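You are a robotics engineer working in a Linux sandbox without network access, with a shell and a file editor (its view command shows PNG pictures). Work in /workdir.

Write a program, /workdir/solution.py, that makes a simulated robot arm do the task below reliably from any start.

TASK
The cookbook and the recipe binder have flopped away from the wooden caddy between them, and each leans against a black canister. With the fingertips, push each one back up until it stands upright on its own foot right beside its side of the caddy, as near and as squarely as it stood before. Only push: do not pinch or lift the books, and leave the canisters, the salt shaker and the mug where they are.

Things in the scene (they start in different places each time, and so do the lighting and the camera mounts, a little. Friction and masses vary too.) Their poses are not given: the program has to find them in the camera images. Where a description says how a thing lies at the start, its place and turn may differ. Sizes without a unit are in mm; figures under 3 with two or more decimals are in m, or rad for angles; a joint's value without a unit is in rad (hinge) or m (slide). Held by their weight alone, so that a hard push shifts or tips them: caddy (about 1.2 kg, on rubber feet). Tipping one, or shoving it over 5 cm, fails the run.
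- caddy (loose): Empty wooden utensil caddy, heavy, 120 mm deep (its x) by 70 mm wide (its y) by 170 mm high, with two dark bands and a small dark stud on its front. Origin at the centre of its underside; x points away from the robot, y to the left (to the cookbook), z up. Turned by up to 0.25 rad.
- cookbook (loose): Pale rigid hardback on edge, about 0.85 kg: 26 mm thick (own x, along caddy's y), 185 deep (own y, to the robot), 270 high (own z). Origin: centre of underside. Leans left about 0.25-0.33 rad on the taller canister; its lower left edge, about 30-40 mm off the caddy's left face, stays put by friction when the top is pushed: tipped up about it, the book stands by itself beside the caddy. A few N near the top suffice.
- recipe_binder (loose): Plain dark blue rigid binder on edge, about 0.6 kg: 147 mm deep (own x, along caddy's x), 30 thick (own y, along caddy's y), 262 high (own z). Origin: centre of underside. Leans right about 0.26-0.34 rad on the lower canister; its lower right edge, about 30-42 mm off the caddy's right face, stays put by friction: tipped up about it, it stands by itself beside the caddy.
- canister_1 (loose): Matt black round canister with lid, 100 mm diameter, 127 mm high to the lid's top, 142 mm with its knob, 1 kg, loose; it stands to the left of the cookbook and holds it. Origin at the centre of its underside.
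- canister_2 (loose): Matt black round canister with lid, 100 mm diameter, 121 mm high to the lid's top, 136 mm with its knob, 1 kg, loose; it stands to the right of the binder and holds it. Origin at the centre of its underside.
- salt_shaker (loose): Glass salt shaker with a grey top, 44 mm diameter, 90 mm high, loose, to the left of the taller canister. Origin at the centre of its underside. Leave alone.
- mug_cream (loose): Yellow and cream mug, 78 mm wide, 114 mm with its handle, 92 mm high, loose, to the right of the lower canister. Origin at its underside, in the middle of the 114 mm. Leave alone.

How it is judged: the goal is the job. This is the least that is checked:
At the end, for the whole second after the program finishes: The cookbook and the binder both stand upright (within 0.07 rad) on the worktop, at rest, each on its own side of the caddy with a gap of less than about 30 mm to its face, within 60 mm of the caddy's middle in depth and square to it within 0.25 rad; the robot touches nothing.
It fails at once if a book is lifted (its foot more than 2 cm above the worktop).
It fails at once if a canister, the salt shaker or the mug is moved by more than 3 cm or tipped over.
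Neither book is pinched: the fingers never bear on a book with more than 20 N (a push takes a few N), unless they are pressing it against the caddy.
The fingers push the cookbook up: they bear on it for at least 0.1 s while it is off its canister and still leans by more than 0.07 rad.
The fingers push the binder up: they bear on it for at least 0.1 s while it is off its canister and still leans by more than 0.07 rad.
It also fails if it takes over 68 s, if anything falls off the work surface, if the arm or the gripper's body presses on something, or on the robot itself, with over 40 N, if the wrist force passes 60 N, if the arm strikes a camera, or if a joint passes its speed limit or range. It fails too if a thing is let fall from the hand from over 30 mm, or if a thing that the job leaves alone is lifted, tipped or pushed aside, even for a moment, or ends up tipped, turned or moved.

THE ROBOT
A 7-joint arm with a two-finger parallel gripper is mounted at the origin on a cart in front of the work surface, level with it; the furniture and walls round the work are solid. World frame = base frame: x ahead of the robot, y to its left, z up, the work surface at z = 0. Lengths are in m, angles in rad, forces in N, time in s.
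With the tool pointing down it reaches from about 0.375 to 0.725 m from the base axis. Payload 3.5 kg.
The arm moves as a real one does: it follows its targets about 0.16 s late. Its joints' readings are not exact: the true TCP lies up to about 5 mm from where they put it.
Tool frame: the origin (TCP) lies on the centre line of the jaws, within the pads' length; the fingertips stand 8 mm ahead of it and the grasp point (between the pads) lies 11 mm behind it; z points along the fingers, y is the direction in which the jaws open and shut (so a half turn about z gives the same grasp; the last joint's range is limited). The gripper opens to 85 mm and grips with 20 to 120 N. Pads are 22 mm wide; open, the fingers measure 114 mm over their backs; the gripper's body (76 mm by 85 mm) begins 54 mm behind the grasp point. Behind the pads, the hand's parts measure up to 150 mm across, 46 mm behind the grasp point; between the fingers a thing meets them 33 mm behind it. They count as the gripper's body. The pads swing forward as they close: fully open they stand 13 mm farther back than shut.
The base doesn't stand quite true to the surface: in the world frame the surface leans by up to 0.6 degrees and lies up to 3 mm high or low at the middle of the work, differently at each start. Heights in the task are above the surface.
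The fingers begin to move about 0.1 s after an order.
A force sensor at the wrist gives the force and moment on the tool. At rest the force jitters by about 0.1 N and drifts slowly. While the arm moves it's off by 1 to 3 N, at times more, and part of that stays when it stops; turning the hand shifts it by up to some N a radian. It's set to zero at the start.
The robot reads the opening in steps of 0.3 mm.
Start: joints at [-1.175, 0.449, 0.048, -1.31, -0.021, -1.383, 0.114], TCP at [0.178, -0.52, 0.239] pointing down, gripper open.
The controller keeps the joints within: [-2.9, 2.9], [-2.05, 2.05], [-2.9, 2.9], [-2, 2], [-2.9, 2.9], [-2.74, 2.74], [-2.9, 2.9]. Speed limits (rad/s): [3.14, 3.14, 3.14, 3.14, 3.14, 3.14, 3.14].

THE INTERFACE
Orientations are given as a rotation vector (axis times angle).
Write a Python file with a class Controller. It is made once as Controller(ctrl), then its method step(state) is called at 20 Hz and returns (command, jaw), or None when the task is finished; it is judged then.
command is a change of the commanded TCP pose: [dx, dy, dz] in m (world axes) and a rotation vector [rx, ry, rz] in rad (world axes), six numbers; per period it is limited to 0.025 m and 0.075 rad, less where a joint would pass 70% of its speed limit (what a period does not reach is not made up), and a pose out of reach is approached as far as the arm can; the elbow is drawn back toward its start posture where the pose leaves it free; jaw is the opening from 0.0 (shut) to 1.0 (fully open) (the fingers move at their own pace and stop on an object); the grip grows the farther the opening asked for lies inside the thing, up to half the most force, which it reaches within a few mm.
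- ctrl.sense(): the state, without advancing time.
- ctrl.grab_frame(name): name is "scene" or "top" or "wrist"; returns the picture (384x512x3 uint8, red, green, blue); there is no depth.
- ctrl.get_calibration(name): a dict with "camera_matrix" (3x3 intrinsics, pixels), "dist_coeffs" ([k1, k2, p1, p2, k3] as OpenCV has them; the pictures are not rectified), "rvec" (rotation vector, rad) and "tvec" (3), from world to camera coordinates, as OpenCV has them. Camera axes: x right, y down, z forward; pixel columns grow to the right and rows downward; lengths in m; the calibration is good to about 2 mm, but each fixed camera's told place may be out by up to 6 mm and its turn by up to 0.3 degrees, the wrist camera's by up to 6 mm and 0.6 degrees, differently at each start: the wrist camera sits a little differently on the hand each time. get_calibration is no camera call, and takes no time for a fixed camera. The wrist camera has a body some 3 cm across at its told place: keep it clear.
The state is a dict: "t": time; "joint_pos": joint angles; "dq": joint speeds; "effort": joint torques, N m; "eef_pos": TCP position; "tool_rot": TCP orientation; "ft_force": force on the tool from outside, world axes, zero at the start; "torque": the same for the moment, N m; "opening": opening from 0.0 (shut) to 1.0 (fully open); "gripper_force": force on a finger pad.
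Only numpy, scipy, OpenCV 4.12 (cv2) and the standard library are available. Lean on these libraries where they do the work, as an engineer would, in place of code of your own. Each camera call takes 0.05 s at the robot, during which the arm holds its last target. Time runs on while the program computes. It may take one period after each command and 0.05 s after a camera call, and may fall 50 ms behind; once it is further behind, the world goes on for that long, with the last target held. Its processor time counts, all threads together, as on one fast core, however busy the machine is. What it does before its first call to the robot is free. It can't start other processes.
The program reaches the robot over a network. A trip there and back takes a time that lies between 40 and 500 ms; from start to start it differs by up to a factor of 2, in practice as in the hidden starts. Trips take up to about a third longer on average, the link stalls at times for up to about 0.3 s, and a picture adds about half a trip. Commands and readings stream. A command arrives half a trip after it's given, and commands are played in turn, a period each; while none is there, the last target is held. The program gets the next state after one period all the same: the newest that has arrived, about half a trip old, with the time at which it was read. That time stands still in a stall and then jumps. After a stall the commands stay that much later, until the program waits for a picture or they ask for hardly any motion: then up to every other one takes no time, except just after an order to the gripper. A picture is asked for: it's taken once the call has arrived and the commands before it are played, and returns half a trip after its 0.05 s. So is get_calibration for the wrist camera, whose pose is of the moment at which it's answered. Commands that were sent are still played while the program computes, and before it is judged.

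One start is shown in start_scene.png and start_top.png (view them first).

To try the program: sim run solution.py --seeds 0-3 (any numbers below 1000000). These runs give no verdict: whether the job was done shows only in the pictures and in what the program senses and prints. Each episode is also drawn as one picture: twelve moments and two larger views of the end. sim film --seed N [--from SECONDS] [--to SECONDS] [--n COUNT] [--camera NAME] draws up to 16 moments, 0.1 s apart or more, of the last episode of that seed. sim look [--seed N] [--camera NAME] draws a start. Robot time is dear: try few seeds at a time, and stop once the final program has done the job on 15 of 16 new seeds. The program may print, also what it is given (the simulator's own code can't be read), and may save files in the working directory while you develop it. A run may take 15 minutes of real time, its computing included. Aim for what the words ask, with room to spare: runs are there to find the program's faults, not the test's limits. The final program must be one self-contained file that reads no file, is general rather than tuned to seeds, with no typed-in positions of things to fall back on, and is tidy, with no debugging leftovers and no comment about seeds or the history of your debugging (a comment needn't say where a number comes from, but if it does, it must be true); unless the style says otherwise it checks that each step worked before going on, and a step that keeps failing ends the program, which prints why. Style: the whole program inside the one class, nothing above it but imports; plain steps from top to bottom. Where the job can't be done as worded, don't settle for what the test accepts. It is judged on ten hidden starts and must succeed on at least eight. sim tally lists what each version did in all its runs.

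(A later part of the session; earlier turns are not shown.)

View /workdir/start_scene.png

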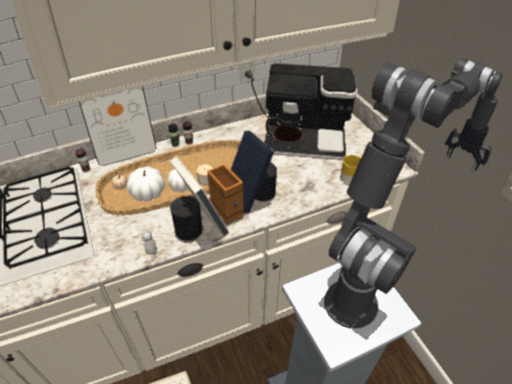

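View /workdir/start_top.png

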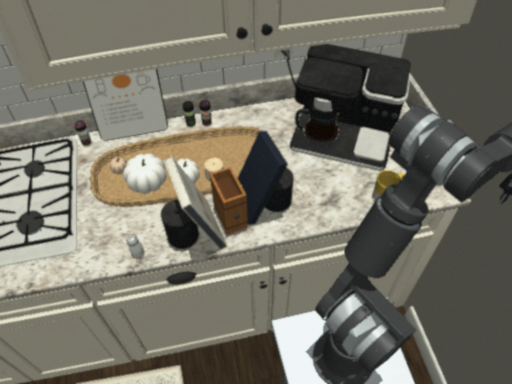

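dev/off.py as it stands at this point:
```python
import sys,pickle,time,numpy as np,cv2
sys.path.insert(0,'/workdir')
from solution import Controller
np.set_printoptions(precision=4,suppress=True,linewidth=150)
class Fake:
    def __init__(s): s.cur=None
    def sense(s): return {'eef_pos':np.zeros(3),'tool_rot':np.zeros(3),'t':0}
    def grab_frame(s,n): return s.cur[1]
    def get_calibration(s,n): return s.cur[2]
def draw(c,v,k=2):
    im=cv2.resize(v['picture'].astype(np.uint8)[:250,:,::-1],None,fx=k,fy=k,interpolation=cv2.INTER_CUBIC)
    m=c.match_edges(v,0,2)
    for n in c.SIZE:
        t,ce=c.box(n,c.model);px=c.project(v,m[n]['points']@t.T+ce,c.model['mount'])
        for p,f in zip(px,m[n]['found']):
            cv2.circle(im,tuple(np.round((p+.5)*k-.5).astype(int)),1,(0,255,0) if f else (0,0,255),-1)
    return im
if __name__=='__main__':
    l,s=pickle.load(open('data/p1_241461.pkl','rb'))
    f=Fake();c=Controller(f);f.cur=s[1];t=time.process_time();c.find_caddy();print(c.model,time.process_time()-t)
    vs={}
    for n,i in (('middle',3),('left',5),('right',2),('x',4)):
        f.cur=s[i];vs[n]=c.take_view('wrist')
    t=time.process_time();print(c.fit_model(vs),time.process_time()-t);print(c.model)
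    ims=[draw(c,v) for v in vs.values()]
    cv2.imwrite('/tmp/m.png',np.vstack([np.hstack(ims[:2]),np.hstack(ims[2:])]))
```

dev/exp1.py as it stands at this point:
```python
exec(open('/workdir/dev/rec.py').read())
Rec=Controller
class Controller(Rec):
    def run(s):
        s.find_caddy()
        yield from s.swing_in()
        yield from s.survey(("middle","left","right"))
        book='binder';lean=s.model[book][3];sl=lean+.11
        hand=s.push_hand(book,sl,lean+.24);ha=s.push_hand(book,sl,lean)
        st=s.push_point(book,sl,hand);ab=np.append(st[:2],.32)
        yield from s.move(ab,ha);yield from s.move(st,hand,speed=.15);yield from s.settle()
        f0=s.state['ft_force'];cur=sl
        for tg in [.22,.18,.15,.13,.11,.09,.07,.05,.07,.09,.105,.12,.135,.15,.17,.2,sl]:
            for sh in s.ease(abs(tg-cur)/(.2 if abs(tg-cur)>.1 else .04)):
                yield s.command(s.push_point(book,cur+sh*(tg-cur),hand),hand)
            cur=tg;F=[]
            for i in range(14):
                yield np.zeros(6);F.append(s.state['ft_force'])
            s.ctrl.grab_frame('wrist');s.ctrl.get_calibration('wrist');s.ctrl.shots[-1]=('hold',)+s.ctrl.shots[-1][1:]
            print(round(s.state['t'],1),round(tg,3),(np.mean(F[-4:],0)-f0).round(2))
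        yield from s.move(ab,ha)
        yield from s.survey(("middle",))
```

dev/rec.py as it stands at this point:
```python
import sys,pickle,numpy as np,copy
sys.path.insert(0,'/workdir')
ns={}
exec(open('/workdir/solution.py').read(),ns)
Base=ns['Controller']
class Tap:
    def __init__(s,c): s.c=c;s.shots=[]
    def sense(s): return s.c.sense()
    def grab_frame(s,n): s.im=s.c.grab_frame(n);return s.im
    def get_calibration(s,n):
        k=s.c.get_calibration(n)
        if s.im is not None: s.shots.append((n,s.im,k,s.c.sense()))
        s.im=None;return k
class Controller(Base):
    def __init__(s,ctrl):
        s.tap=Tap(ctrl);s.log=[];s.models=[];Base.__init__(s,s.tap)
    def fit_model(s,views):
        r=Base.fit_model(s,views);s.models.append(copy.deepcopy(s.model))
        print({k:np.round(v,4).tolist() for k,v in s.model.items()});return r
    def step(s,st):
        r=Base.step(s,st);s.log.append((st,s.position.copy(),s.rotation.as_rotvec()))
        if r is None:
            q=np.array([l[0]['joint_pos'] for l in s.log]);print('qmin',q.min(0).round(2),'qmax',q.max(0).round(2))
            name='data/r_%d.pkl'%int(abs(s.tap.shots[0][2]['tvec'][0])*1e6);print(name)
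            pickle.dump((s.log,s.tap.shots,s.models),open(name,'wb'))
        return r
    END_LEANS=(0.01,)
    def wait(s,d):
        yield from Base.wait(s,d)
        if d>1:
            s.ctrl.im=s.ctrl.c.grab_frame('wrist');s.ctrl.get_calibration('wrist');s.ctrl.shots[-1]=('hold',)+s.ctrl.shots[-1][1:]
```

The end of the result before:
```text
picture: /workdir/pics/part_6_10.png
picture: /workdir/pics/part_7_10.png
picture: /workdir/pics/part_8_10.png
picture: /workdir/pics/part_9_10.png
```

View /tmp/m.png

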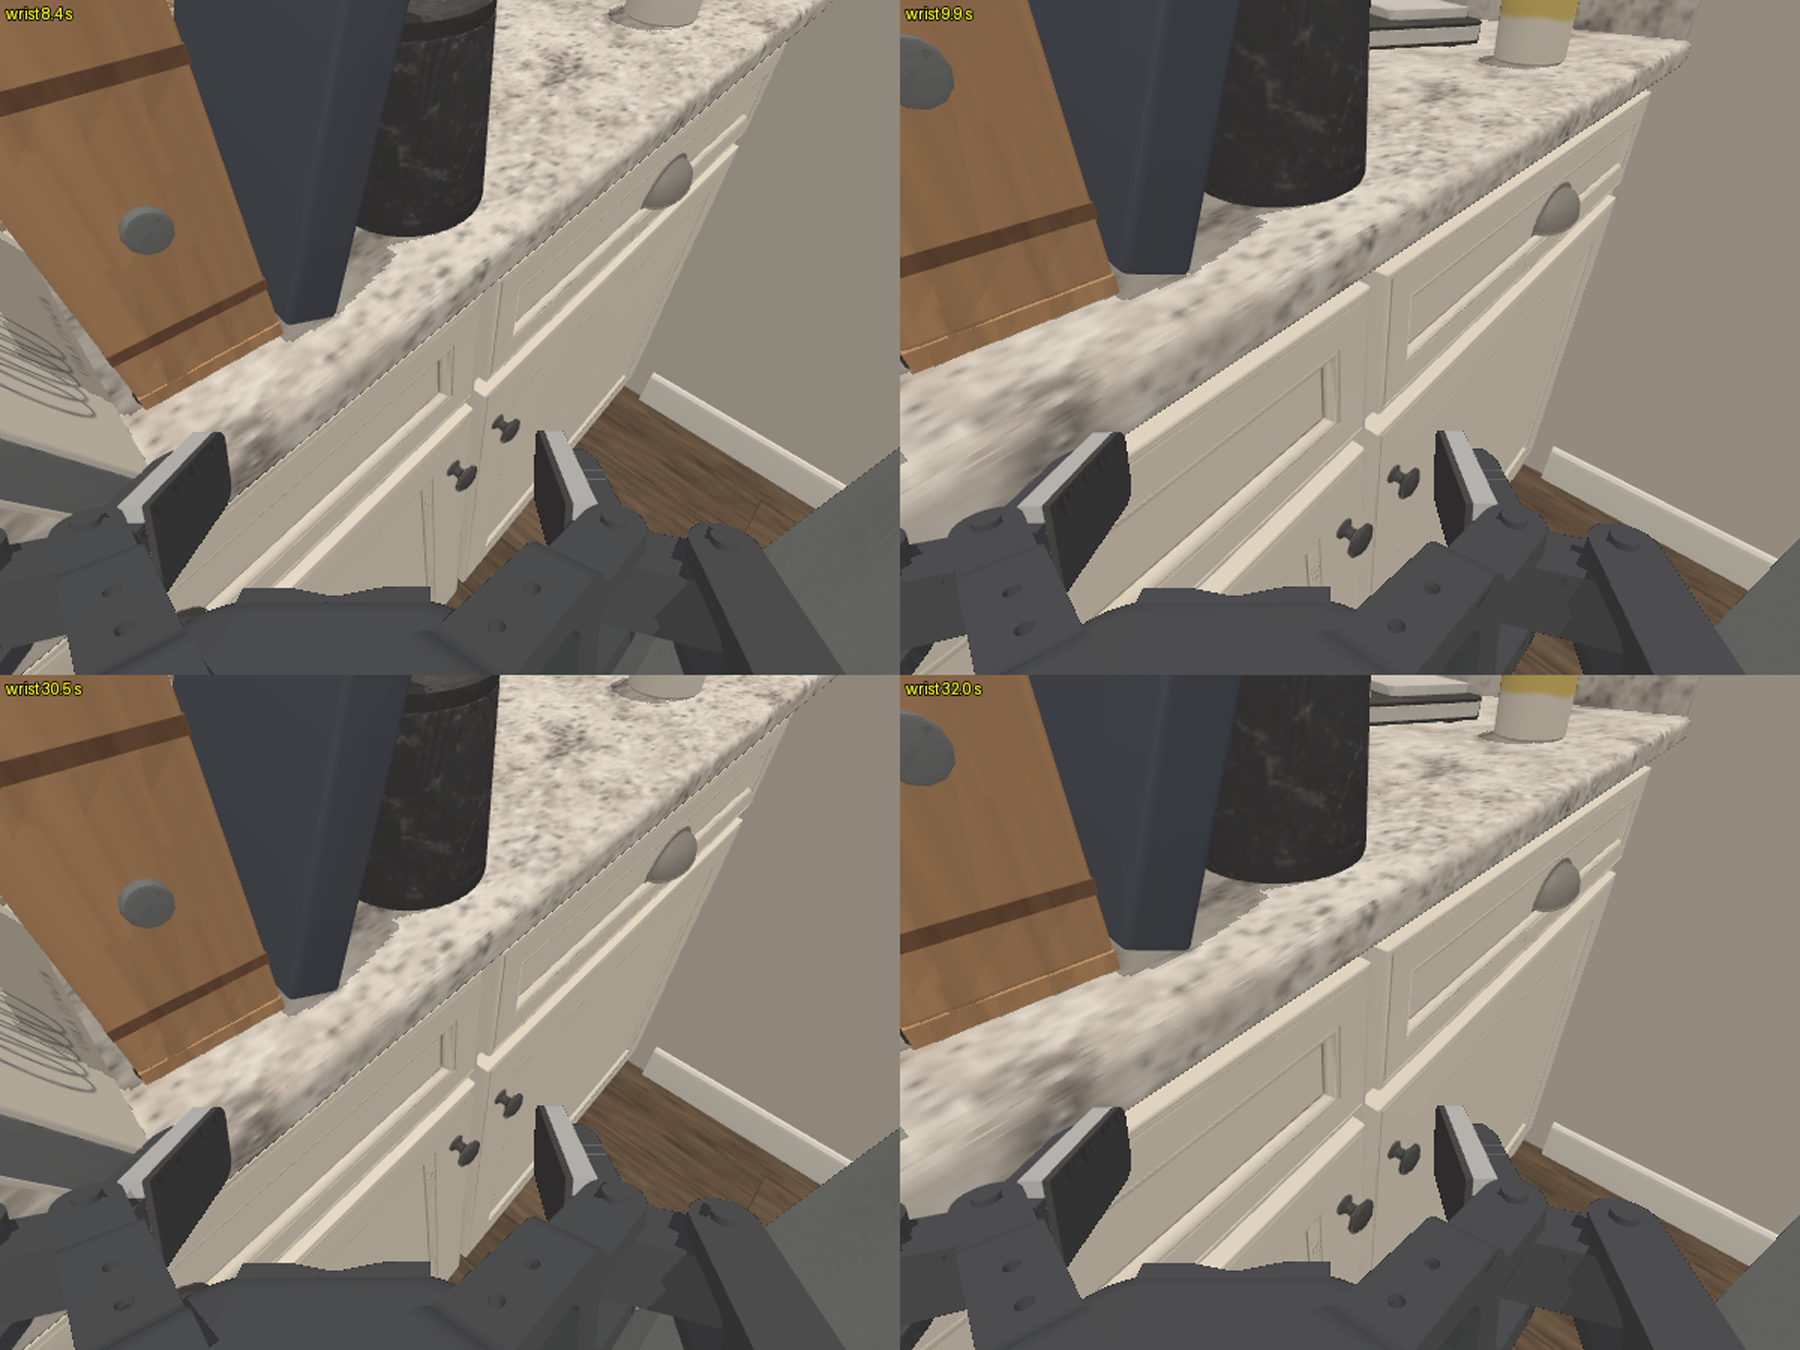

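```bash
cd /workdir; cat > dev/peek.py <<'E'
import sys;sys.path.insert(0,'dev')
from off import *
l,s,ms=pickle.load(open('data/r_233365.pkl','rb'))
f=Fake();c=Controller(f)
c.model={k:np.array(v) for k,v in {'caddy': [0.5009, 0.2625, -0.0013, 0.0037, -0.0014, -0.1039], 'binder': [0.0036, 0.0316, -0.0182, 0.3937], 'cookbook': [-0.0089, 0.0359, -0.0279, 0.3], 'mount': [-0.001, 0.0003, 0.0071, -0.001, -0.0025, 0.0103]}.items()}
vs=[]
for x in [x for x in s if x[0]=='peek'][:2]:
    f.cur=x;v=c.take_view('wrist');v['last_row']=240;vs.append(v)
g=dict(c.model)
for sl,r in ((14,5),(4,4),(0,3),(0,2),(0,2)):
    c.adjust([(v,c.match_edges(v,sl,r)) for v in vs],g)
print(c.model)
o=[]
for v in vs:
    k=6;im=cv2.resize(((v['picture'][...,::-1]/255)**.6*255).astype(np.uint8),None,fx=k,fy=k,interpolation=cv2.INTER_CUBIC)
    for n,col in (('caddy',(255,0,0)),('binder',(0,255,0))):
        t,ce=c.box(n,c.model)
        for p in c.project(v,c.outline(n,.002)[0]@t.T+ce,c.model['mount']): cv2.circle(im,tuple(np.round((p+.5)*k-.5).astype(int)),1,col,-1)
    o.append(im[90*k:240*k,70*k:230*k])
fl=[cv2.resize(((cv2.imread(f'pics/part_{i}_10.png')[105:281,82:270]/255)**.6*255).astype(np.uint8),(960,900),interpolation=cv2.INTER_CUBIC) for i in (6,7)]
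cv2.imwrite('/tmp/m.png',np.vstack([np.hstack(o),np.hstack(fl)]))
T=np.array([x[0]['t'] for x in l])
for x in l:
    if 20.3<x[0]['t']<24: print(round(x[0]['t'],2),x[0]['eef_pos'],x[0]['ft_force'].round(1))
E
python3 dev/peek.py; sim film --seed 10 --from 21 --to 24 --n 16 --camera wrist
```

View /tmp/m.png

```text
{'caddy': array([ 0.4992,  0.266 , -0.    ,  0.0037, -0.0013, -0.1359]), 'binder': array([ 0.0085,  0.0297, -0.0203,  0.3846]), 'cookbook': array([-0.0091,  0.0354, -0.0316,  0.2983]), 'mount': array([-0.0012, -0.0012,  0.0059, -0.0006, -0.0045,  0.0116])}
20.31 [0.4869 0.1122 0.2214] [ 5.  -1.5 -0.8]
20.36 [0.4871 0.1149 0.2222] [ 5.8 -2.  -0.9]
20.41 [0.4874 0.1174 0.2229] [ 4.7 -1.5 -0.5]
20.46 [0.4877 0.1195 0.2235] [ 4.8 -2.2 -0.1]
20.51 [0.488  0.1216 0.2241] [ 5.3 -1.9 -0.2]
20.56 [0.4883 0.1238 0.2248] [ 4.7 -1.9  0.1]
20.61 [0.4886 0.126  0.2254] [ 5.1 -2.  -0.1]
20.66 [0.4889 0.1282 0.2259] [ 5.2 -1.9 -0.5]
20.71 [0.4891 0.1305 0.2265] [ 5.2 -1.8 -0.5]
20.76 [0.4894 0.1327 0.227 ] [ 5.1 -1.9 -1. ]
20.81 [0.4897 0.1349 0.2275] [ 4.9 -1.9 -0.5]
20.86 [0.49   0.1372 0.2279] [ 4.5 -1.6 -0.7]
20.91 [0.4902 0.1394 0.2284] [ 4.5 -1.5 -0.5]
20.96 [0.4905 0.1417 0.2288] [ 4.8 -1.4 -0.3]
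21.01 [0.4908 0.1439 0.2292] [ 4.6 -1.2 -0.2]
21.06 [0.4911 0.1462 0.2295] [ 4.7 -0.9  0. ]
21.11 [0.4914 0.1484 0.2299] [ 4.4 -1.2  0.1]
21.16 [0.4916 0.1506 0.2302] [ 4.6 -1.  -0.5]
21.21 [0.4919 0.1527 0.2305] [ 4.4 -1.8 -0. ]
21.26 [0.4922 0.1548 0.2308] [ 4.3 -1.9  0.3]
21.31 [0.4926 0.1568 0.2311] [ 4.4 -2.   0.6]
21.36 [0.4928 0.1589 0.2313] [ 4.4 -1.8  0.5]
21.41 [0.4931 0.1611 0.2315] [ 4.2 -1.5  0.4]
21.46 [0.4933 0.1631 0.2317] [ 4.9 -1.2 -0.1]
21.51 [0.4935 0.1652 0.2318] [ 4.8 -1.7 -0.4]
21.56 [0.4938 0.1672 0.232 ] [ 4.7 -1.4  0.1]
21.61 [0.494  0.1692 0.2321] [ 4.1 -1.1  0. ]
21.66 [0.4942 0.1711 0.2323] [ 4.2 -1.3  0. ]
21.71 [0.4945 0.173  0.2324] [ 4.6 -1.4 -0.5]
21.76 [0.4947 0.1748 0.2325] [ 4.6 -1.1 -0.5]
21.81 [0.4949 0.1765 0.2327] [ 4.6 -1.4 -0.5]
21.86 [0.4951 0.1783 0.2328] [ 4.5 -1.6 -0.1]
21.91 [0.4953 0.1799 0.2329] [ 4.5 -1.8  0. ]
21.96 [0.4955 0.1815 0.2331] [ 4.6 -1.8  0.1]
22.01 [0.4957 0.1828 0.2332] [ 4.2 -3.8  1.3]
22.06 [0.4956 0.1826 0.2332] [ 4.2 -2.5  0.1]
22.11 [0.4957 0.1832 0.2332] [ 3.6 -6.3  2.9]
22.16 [0.496  0.1847 0.2336] [ 3.8 -7.   5.4]
22.21 [0.4963 0.1861 0.2339] [ 3.5 -7.3  6.3]
22.26 [0.4965 0.1873 0.2339] [ 3.4 -7.3  7.1]
22.31 [0.4967 0.1884 0.2339] [ 3.5 -7.2  7.1]
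22.36 [0.4969 0.1894 0.2339] [ 3.4 -6.8  7.1]
22.41 [0.497  0.1902 0.2339] [ 3.7 -6.8  6.7]
22.46 [0.497  0.1905 0.234 ] [ 3.7 -7.1  7. ]
22.51 [0.497  0.1905 0.234 ] [ 3.6 -7.3  6.8]
22.56 [0.497  0.1905 0.234 ] [ 3.7 -7.   6.8]
22.61 [0.497  0.1902 0.2339] [ 3.6 -6.1  4.6]
22.66 [0.4968 0.1894 0.2339] [ 4.4 -4.7  1. ]
22.71 [0.4967 0.1881 0.2338] [ 4.3 -3.5 -2.7]
22.76 [0.4964 0.186  0.2335] [ 4.8 -3.  -2.9]
22.81 [0.496  0.1835 0.2332] [ 4.3 -2.8 -3. ]
22.86 [0.4957 0.1813 0.2332] [ 4.  -1.  -0.5]
22.91 [0.4954 0.1792 0.233 ] [ 4.4 -1.3 -0.9]
22.96 [0.4952 0.1771 0.2328] [ 4.6 -0.9 -0.8]
23.01 [0.4947 0.1745 0.2324] [ 5.2 -1.  -0.6]
23.06 [0.4939 0.1708 0.232 ] [ 4.7 -0.7 -0.5]
23.11 [0.4934 0.1657 0.2315] [ 4.6 -2.  -0.5]
23.16 [0.493  0.1608 0.2311] [ 4.1 -1.7 -0.7]
23.21 [0.4925 0.156  0.2307] [ 4.4 -1.4 -1.1]
23.26 [0.492  0.1513 0.2304] [ 5.  -1.3 -0.3]
23.31 [0.4916 0.1468 0.23  ] [ 5.  -1.5  0.3]
23.36 [0.491  0.1423 0.2292] [ 4.4 -1.6 -0.2]
23.41 [0.4904 0.1378 0.2283] [ 4.3 -0.9 -0.6]
23.46 [0.4898 0.133  0.2273] [ 4.5 -1.1 -0.6]
23.51 [0.4892 0.1284 0.2261] [ 4.5 -0.3 -0.2]
23.56 [0.4887 0.1237 0.2249] [ 4.7 -1.  -0.3]
23.61 [0.4881 0.1191 0.2236] [ 5.1 -1.6 -0.3]
23.66 [0.4876 0.1146 0.2223] [ 4.5 -1.3 -0.8]
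23.71 [0.487  0.11   0.2209] [ 4.3 -0.4 -1.2]
23.76 [0.4865 0.1056 0.2194] [ 4.8 -0.9 -1.1]
23.81 [0.4861 0.1012 0.218 ] [ 3.9 -0.8 -1.8]
23.86 [0.4857 0.097  0.2165] [ 4.3 -0.8 -1.2]
23.91 [0.4853 0.0932 0.2151] [ 5.  -1.  -0.4]
23.96 [0.4849 0.0904 0.2138] [ 4.5 -0.2 -0.6]
picture: /workdir/pics/part_10_10.png
```

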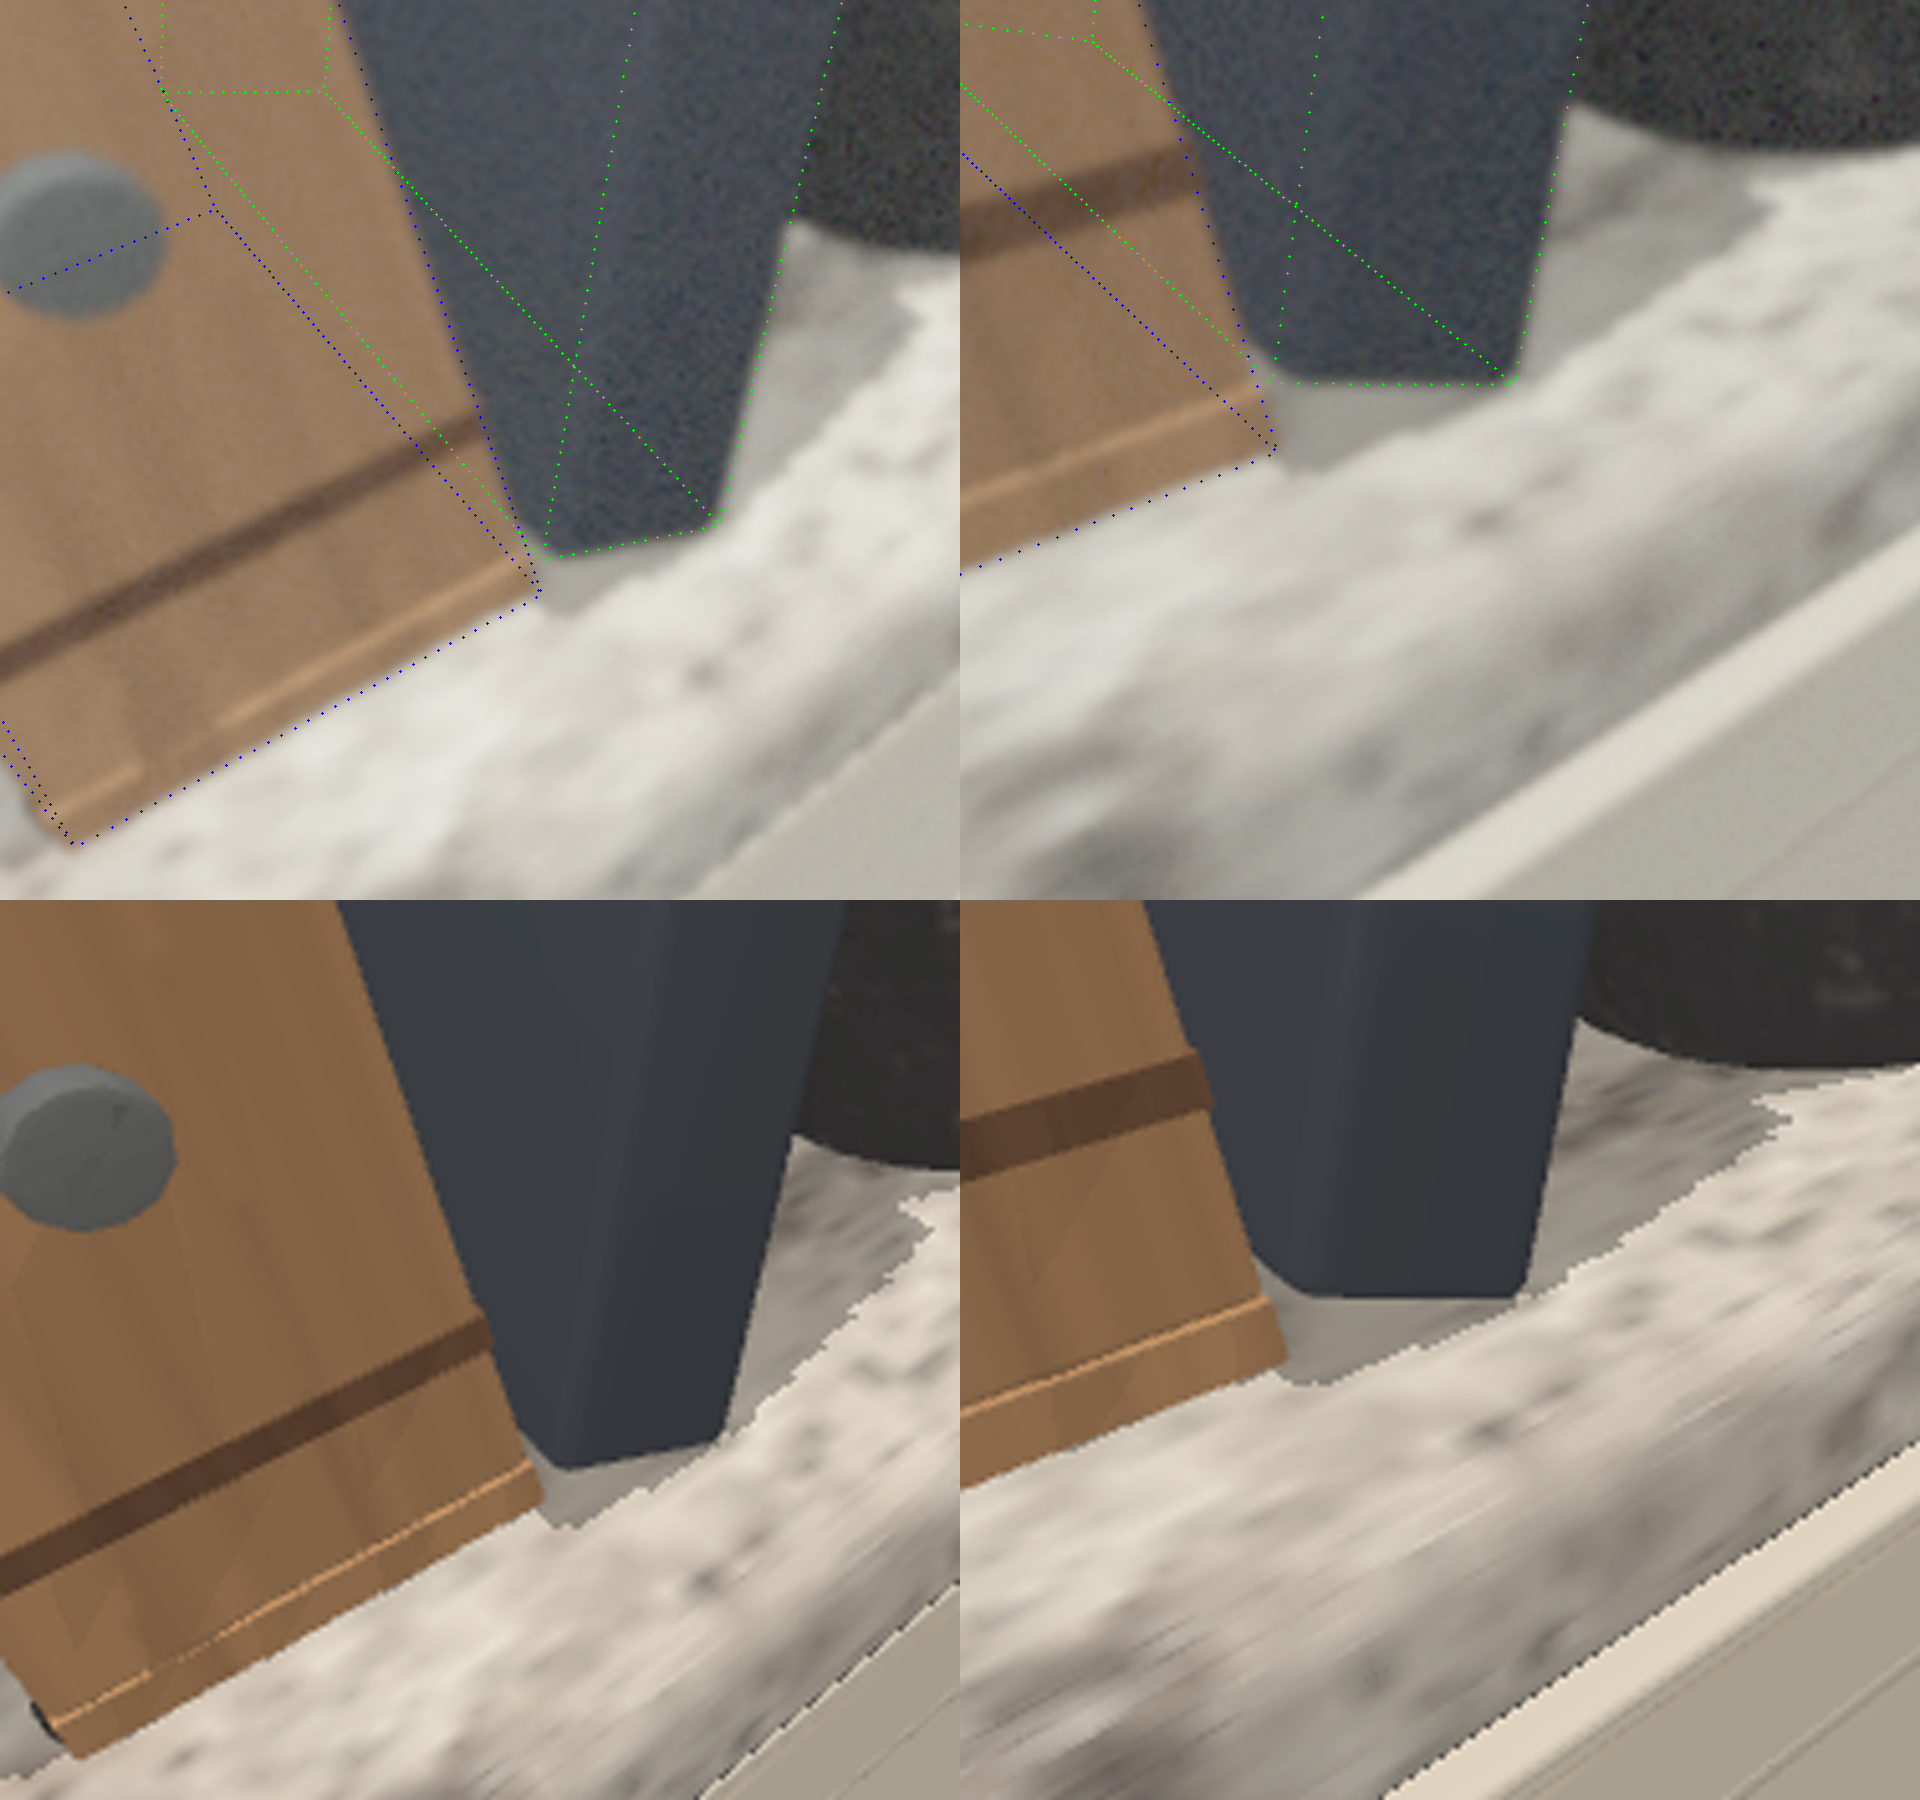

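```bash
cd /workdir; cat > dev/stats.py <<'E'
import sys;sys.path.insert(0,'dev')
from off import *
l,s=pickle.load(open('data/p1_241461.pkl','rb'))
f=Fake();c=Controller(f)
c.SPREAD=dict(c.SPREAD,mount=[.02,.02,.03,.02,.02,.02])
for i in [*range(1,7),*range(8,20)]:
    f.cur=('top',cv2.imread(f'pics/look_{i}.png')[...,::-1].copy(),s[1][2]);c.find_caddy()
    v=c.take_view('top');r=c.fit_model({'middle':v});print(i-(i>7),c.model['caddy'][[0,1,5]],c.model['binder'],c.model['cookbook'],r)
E
python3 dev/stats.py; python3 -c "
import cv2,numpy as np
a=cv2.imread('pics/part_6_10.png')[150:310,10:170];b=cv2.imread('pics/part_7_10.png')[170:290,0:120]
m=np.hstack([cv2.resize(x,(900,900),interpolation=cv2.INTER_CUBIC) for x in (a,b)])
cv2.imwrite('/tmp/m.png',((m/255)**.6*255).astype(np.uint8))"
```

View /tmp/m.png

View /workdir/pics/part_10_10.png

```text
1 [0.553  0.2933 0.2525] [ 0.0046  0.0316 -0.0314  0.4017] [-0.008   0.0271 -0.029   0.3931] {'caddy': 0.88, 'binder': 0.87, 'cookbook': 0.91}
2 [0.5575 0.0013 0.2086] [ 0.0038  0.0323 -0.0211  0.4045] [-0.0095  0.0386 -0.0244  0.3395] {'caddy': 0.91, 'binder': 0.8, 'cookbook': 0.86}
3 [0.5228 0.1055 0.0216] [ 0.0116  0.0335 -0.0494  0.3714] [-0.015   0.0284 -0.0285  0.3701] {'caddy': 0.86, 'binder': 0.95, 'cookbook': 0.94}
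4 [0.5225 0.109  0.1589] [-0.0048  0.0374  0.0398  0.3472] [-0.0109  0.0289  0.0237  0.3543] {'caddy': 0.88, 'binder': 0.94, 'cookbook': 0.86}
5 [ 0.5039  0.1767 -0.166 ] [0.0089 0.0284 0.005  0.4118] [-0.0106  0.0291 -0.0001  0.3782] {'caddy': 0.89, 'binder': 0.93, 'cookbook': 0.89}
6 [ 0.5557  0.1317 -0.0513] [-0.001   0.0381 -0.0491  0.3477] [-0.0032  0.0266 -0.0228  0.3648] {'caddy': 0.82, 'binder': 0.68, 'cookbook': 0.93}
7 [0.5465 0.0685 0.1574] [-0.01    0.0313  0.0114  0.406 ] [-0.0074  0.0287 -0.0122  0.3571] {'caddy': 0.88, 'binder': 0.93, 'cookbook': 0.87}
8 [0.5124 0.2883 0.1563] [-0.0107  0.0321  0.0051  0.3776] [0.005  0.0371 0.016  0.3113] {'caddy': 0.81, 'binder': 0.95, 'cookbook': 0.84}
9 [0.5452 0.1011 0.034 ] [-0.0045  0.0325 -0.0314  0.3923] [-0.0054  0.0394 -0.0257  0.3046] {'caddy': 0.87, 'binder': 0.97, 'cookbook': 0.87}
10 [ 0.4965  0.2896 -0.0764] [ 0.007   0.0285 -0.0381  0.3715] [-0.0121  0.0297 -0.0227  0.3729] {'caddy': 0.72, 'binder': 0.74, 'cookbook': 0.94}
11 [ 0.5153  0.0063 -0.0632] [ 0.0082  0.0329 -0.0104  0.4769] [-0.0106  0.0395  0.0172  0.3137] {'caddy': 0.87, 'binder': 0.72, 'cookbook': 0.77}
12 [ 0.5139  0.1703 -0.1033] [0.0033 0.0288 0.0196 0.4598] [-0.0133  0.026   0.0238  0.3555] {'caddy': 0.86, 'binder': 0.95, 'cookbook': 0.88}
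13 [0.5636 0.2064 0.0079] [ 0.0198  0.032  -0.0085  0.3863] [-0.0182  0.0278 -0.0308  0.346 ] {'caddy': 0.78, 'binder': 0.71, 'cookbook': 0.93}
14 [0.5126 0.0939 0.0632] [-0.0045  0.0393 -0.0031  0.3395] [-0.0042  0.0276 -0.0332  0.3387] {'caddy': 0.93, 'binder': 0.79, 'cookbook': 0.93}
15 [ 0.5133  0.0391 -0.0738] [ 0.0204  0.0374 -0.0351 -0.0305] [-0.008   0.0386 -0.0198  0.2894] {'caddy': 0.86, 'binder': 0.44, 'cookbook': 0.92}
16 [ 0.5491 -0.04    0.0857] [-0.0105  0.0319  0.0269  0.3888] [-0.0025  0.0287  0.0339  0.3066] {'caddy': 0.81, 'binder': 0.87, 'cookbook': 0.93}
17 [0.5293 0.1922 0.0858] [-0.0048  0.0293 -0.0341  0.4377] [0.008  0.0275 0.0405 0.3935] {'caddy': 0.88, 'binder': 0.73, 'cookbook': 0.88}
18 [0.5391 0.1591 0.0912] [0.0068 0.0289 0.008  0.421 ] [0.0036 0.0375 0.0186 0.3166] {'caddy': 0.85, 'binder': 0.94, 'cookbook': 0.79}
```

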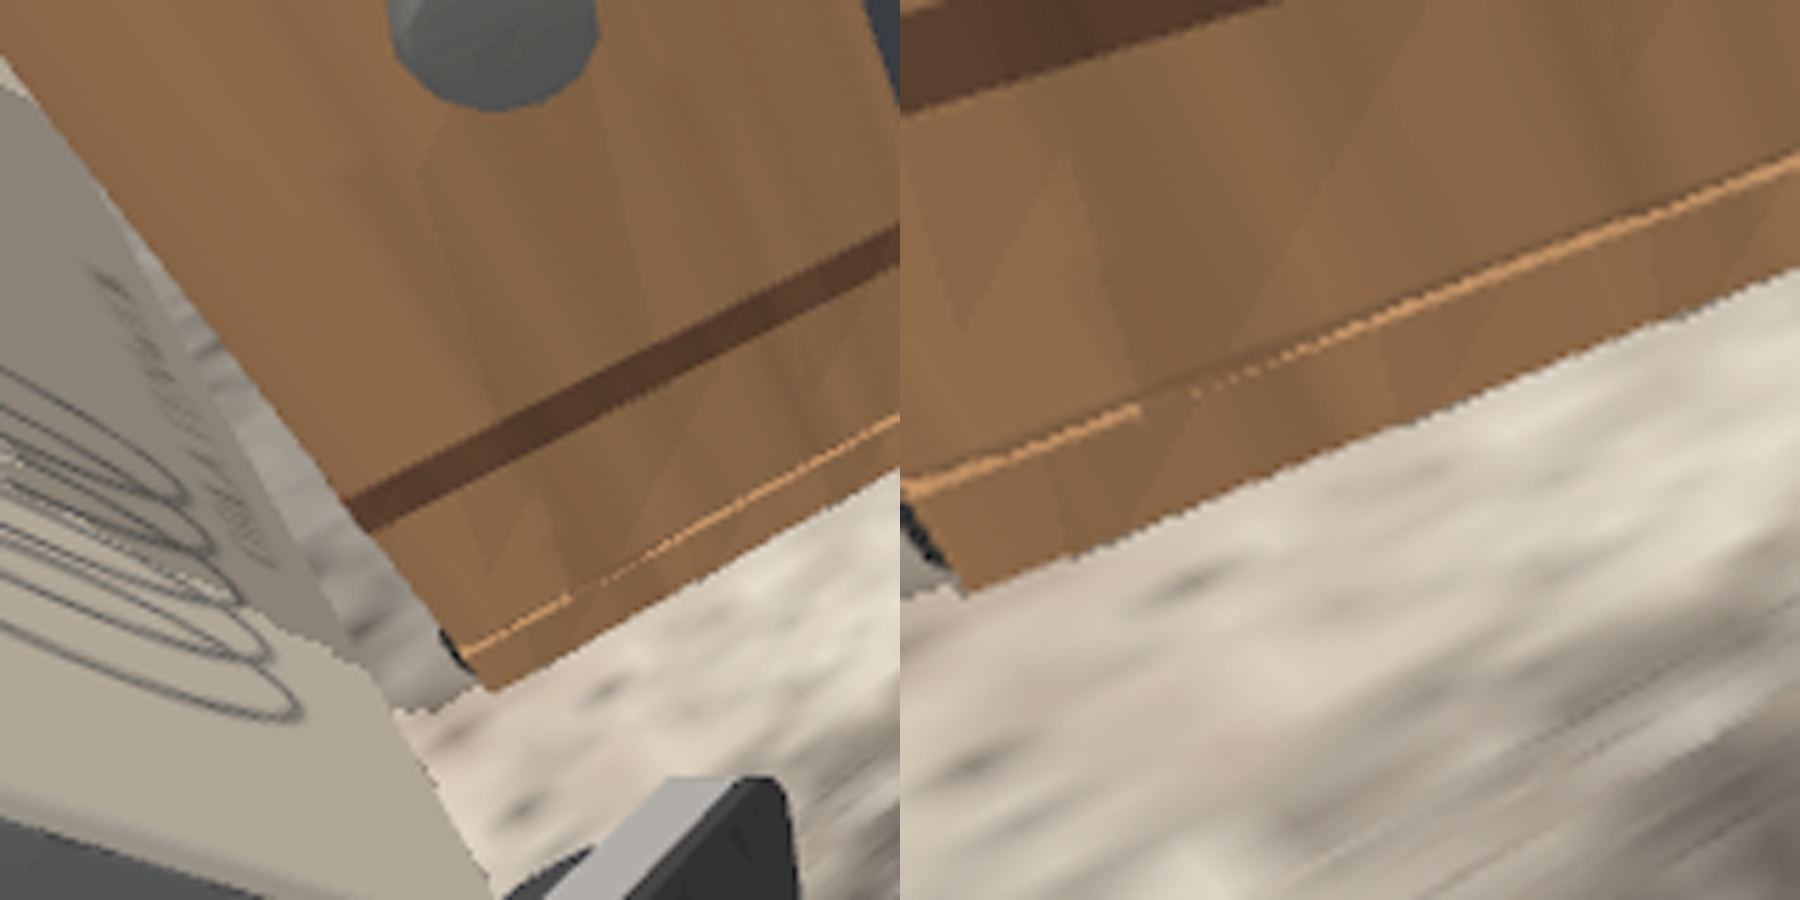

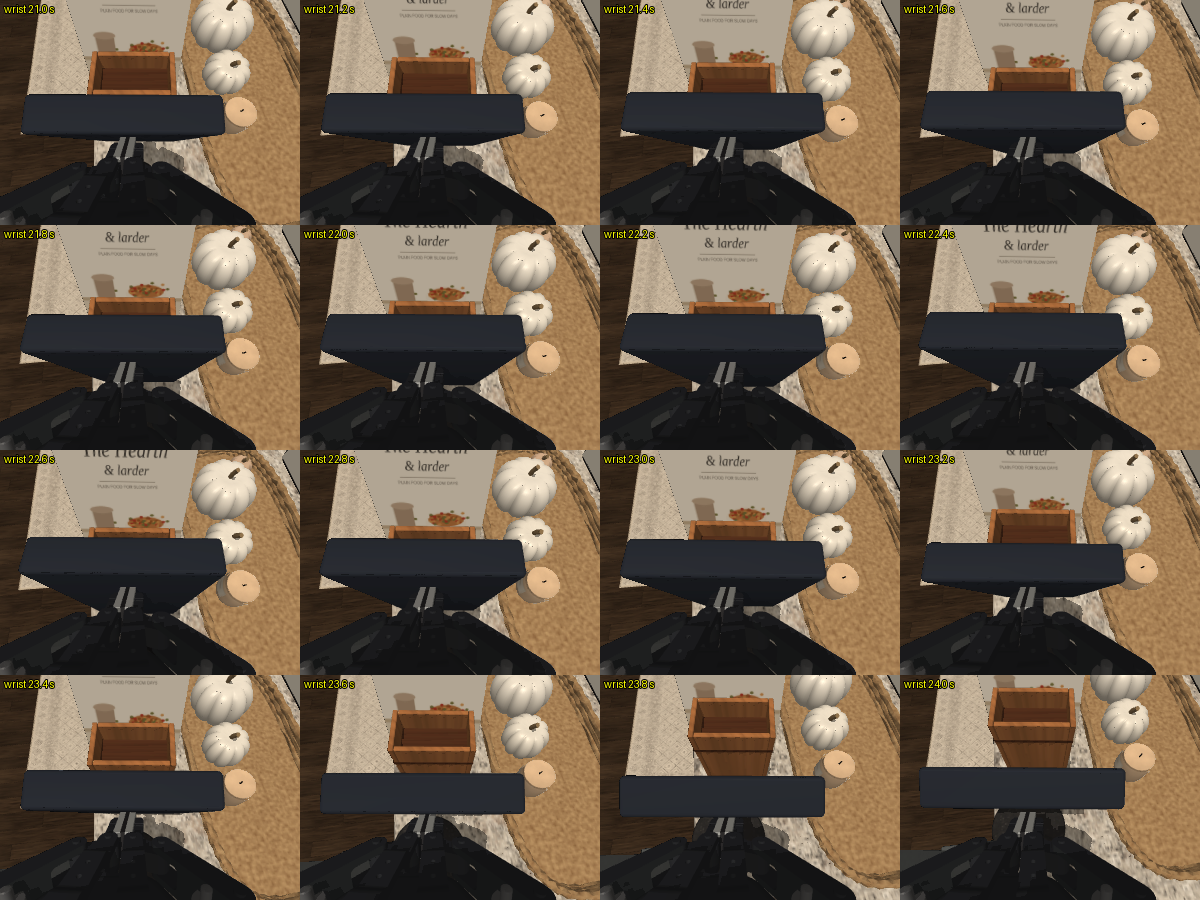

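```bash
cd /workdir; cat > dev/exp3.py <<'E'
exec(open('/workdir/dev/rec.py').read())
Rec=Controller
from scipy.spatial.transform import Rotation as R
class Controller(Rec):
    def snap(s,tag):
        s.ctrl.grab_frame('wrist');s.ctrl.get_calibration('wrist');s.ctrl.shots[-1]=(tag,)+s.ctrl.shots[-1][1:]
    def walked(s,book,end,sw):
        L=s.SIZE[book][0]
        return s.model[book]+[0,sw/2,s.SIDE[book]*end*sw/L,-sw/.26]
    def run(s):
        s.find_caddy()
        yield from s.swing_in()
        yield from s.survey(("middle","left","right"))
        book='binder';L,T,H=s.SIZE[book]
        for end,pitch in ((-1,.1),(1,.3)):
            hand=R.from_euler('z',s.model['caddy'][5])*s.hand(pitch,.45,np.pi/2)
            def pt(sw):
                t,c=s.box(book,{**s.model,book:s.walked(book,end,sw)})
                return c+t@[end*L/2,-.003,H/2]+[end*.008,0,0]-hand.apply([0,0,-.008])
            d=pt(.01)-pt(0);print('dir',d);d/=np.linalg.norm(d);c0=pt(0)
            st=c0+[end*.02,0,0];ab=np.append(st[:2],.30)
            yield from s.move(ab,hand,speed=.35);yield from s.move(st,hand,speed=.15);yield from s.settle()
            s.snap('walk');f0=s.state['ft_force']
            for k in (-.003,0,.003,.006,.009):
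                yield from s.move(c0+d*k,hand,speed=.02);yield from s.come_to_rest();s.snap('walk')
                print(round(s.state['t'],1),k,(s.state['ft_force']-f0).round(1),((s.state['eef_pos']-s.position)*1000).round(1))
            yield from s.move(s.position+[end*.02,0,0],hand,speed=.04);yield from s.come_to_rest();s.snap('walk')
            yield from s.move(np.append(s.position[:2],.30),hand)
            yield from s.survey(('middle',))
        yield from s.push_up(book,.02)
        yield from s.survey(('middle',))
        for p,a in (([.42,.3,.45],.55),([.45,.3,.37],.85)):
            yield from s.move(p,s.hand(a,0,np.pi/2));yield from s.settle();s.snap('cab')
E
sed -i 's/    def wait(s,d):/    def wait_(s,d):/' dev/rec.py; sim run dev/exp3.py --seeds 0;  python3 -c "
import pickle,cv2,numpy as np
l,s,m=pickle.load(open('data/r_241461.pkl','rb'))
h=[((x[1][...,::-1]/255)**.6*255).astype(np.uint8) for x in s if x[0] in('walk','cab')]
h+=[h[0]*0]*(16-len(h))
cv2.imwrite('/tmp/m.png',np.vstack([np.hstack(h[i:i+4]) for i in (0,4,8,12)]))"
```

View /tmp/m.png

```text
seed 0: ran (69.13 s, 2.73 s of it while the program computed)
  peaks (forces smoothed over 0.04 s; joint_speed as a share of its limit): {'wrist_N': 3.06, 'joint_speed': 0.78}
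  printed:
    {'caddy': [0.5193, 0.0899, -0.002, 0.0029, -0.0022, 0.0258], 'binder': [-0.005, 0.0308, -0.0215, 0.4358], 'cookbook': [-0.0048, 0.0381, 0.0005, 0.2974], 'mount': [0.001, 0.0019, 0.0019, -0.0004, -0.0032, 0.0043]}
    11.5 s: edges found {'caddy': 0.85, 'binder': 0.96, 'cookbook': 0.81} ; leans {'binder': 0.436, 'cookbook': 0.297}
    dir [ 0.00641152 -0.00036804  0.00366782]
    16.8 -0.003 [-2.4 -1.3  1.6] [-0.7 -1.1  0.1]
    18.1 0 [-0.5 -0.1 -0.6] [ 0.3 -0.1  0.3]
    19.3 0.003 [-1.  -0.3 -1.2] [-0.3 -0.2 -0.1]
    20.5 0.006 [-1.3 -0.7 -0.5] [-0.3 -0.2  0.4]
    21.6 0.009 [-1.3 -0.8 -0.4] [ 0.3 -0.3 -0.1]
    {'caddy': [0.5194, 0.089, -0.0021, 0.0034, -0.0023, 0.034], 'binder': [-0.0014, 0.0321, 0.0184, 0.4273], 'cookbook': [-0.0041, 0.0356, -0.0236, 0.3196], 'mount': [0.0009, 0.0019, 0.0022, -0.0003, -0.0037, 0.0043]}
    27.3 s: edges found {'caddy': 0.77, 'binder': 0.98, 'cookbook': 0.79} ; leans {'binder': 0.427, 'cookbook': 0.32}
    dir [-0.0062401  -0.00069921  0.00355946]
    34.6 -0.003 [ 1.1 -1.1  0.3] [-0.2 -2.5  0.2]
    35.9 0 [ 1.  -0.9 -0.5] [ 0.  -0.1 -0.1]
    37.2 0.003 [ 1.3 -0.8 -0.8] [-0.2 -0.4 -0. ]
    38.5 0.006 [ 1.5 -0.6 -0.7] [-0.1 -0.3  0.1]
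    39.6 0.009 [ 1.4 -0.3 -0.8] [ 0.  -0.1  0. ]
    {'caddy': [0.5195, 0.0885, -0.0025, 0.0031, -0.0024, 0.0424], 'binder': [-0.0076, 0.0288, -0.0309, 0.4468], 'cookbook': [-0.0028, 0.0402, -0.0013, 0.2175], 'mount': [0.0009, 0.0019, 0.0031, -0.0004, -0.0034, 0.0043]}
    45.1 s: edges found {'caddy': 0.78, 'binder': 1.0, 'cookbook': 0.72} ; leans {'binder': 0.447, 'cookbook': 0.217}
    55.7 s: pushed the binder to lean 0.020, peak 2.4 N
    {'caddy': [0.5195, 0.0884, -0.002, 0.0037, -0.0022, 0.047], 'binder': [-0.0081, 0.0287, -0.0339, 0.4454], 'cookbook': [-0.0025, 0.0358, -0.0196, 0.3238], 'mount': [0.0009, 0.0019, 0.0019, -0.0004, -0.0042, 0.0043]}
    61.4 s: edges found {'caddy': 0.82, 'binder': 0.99, 'cookbook': 0.85} ; leans {'binder': 0.445, 'cookbook': 0.324}
    qmin [-1.17 -0.16 -0.55 -1.94 -0.93 -1.76 -2.35] qmax [ 0.9   0.54  0.54 -1.09  0.68 -0.94  0.92]
    data/r_241461.pkl
seed 0 drawn, picture: /workdir/pics/film_11_0.png
1 run
```

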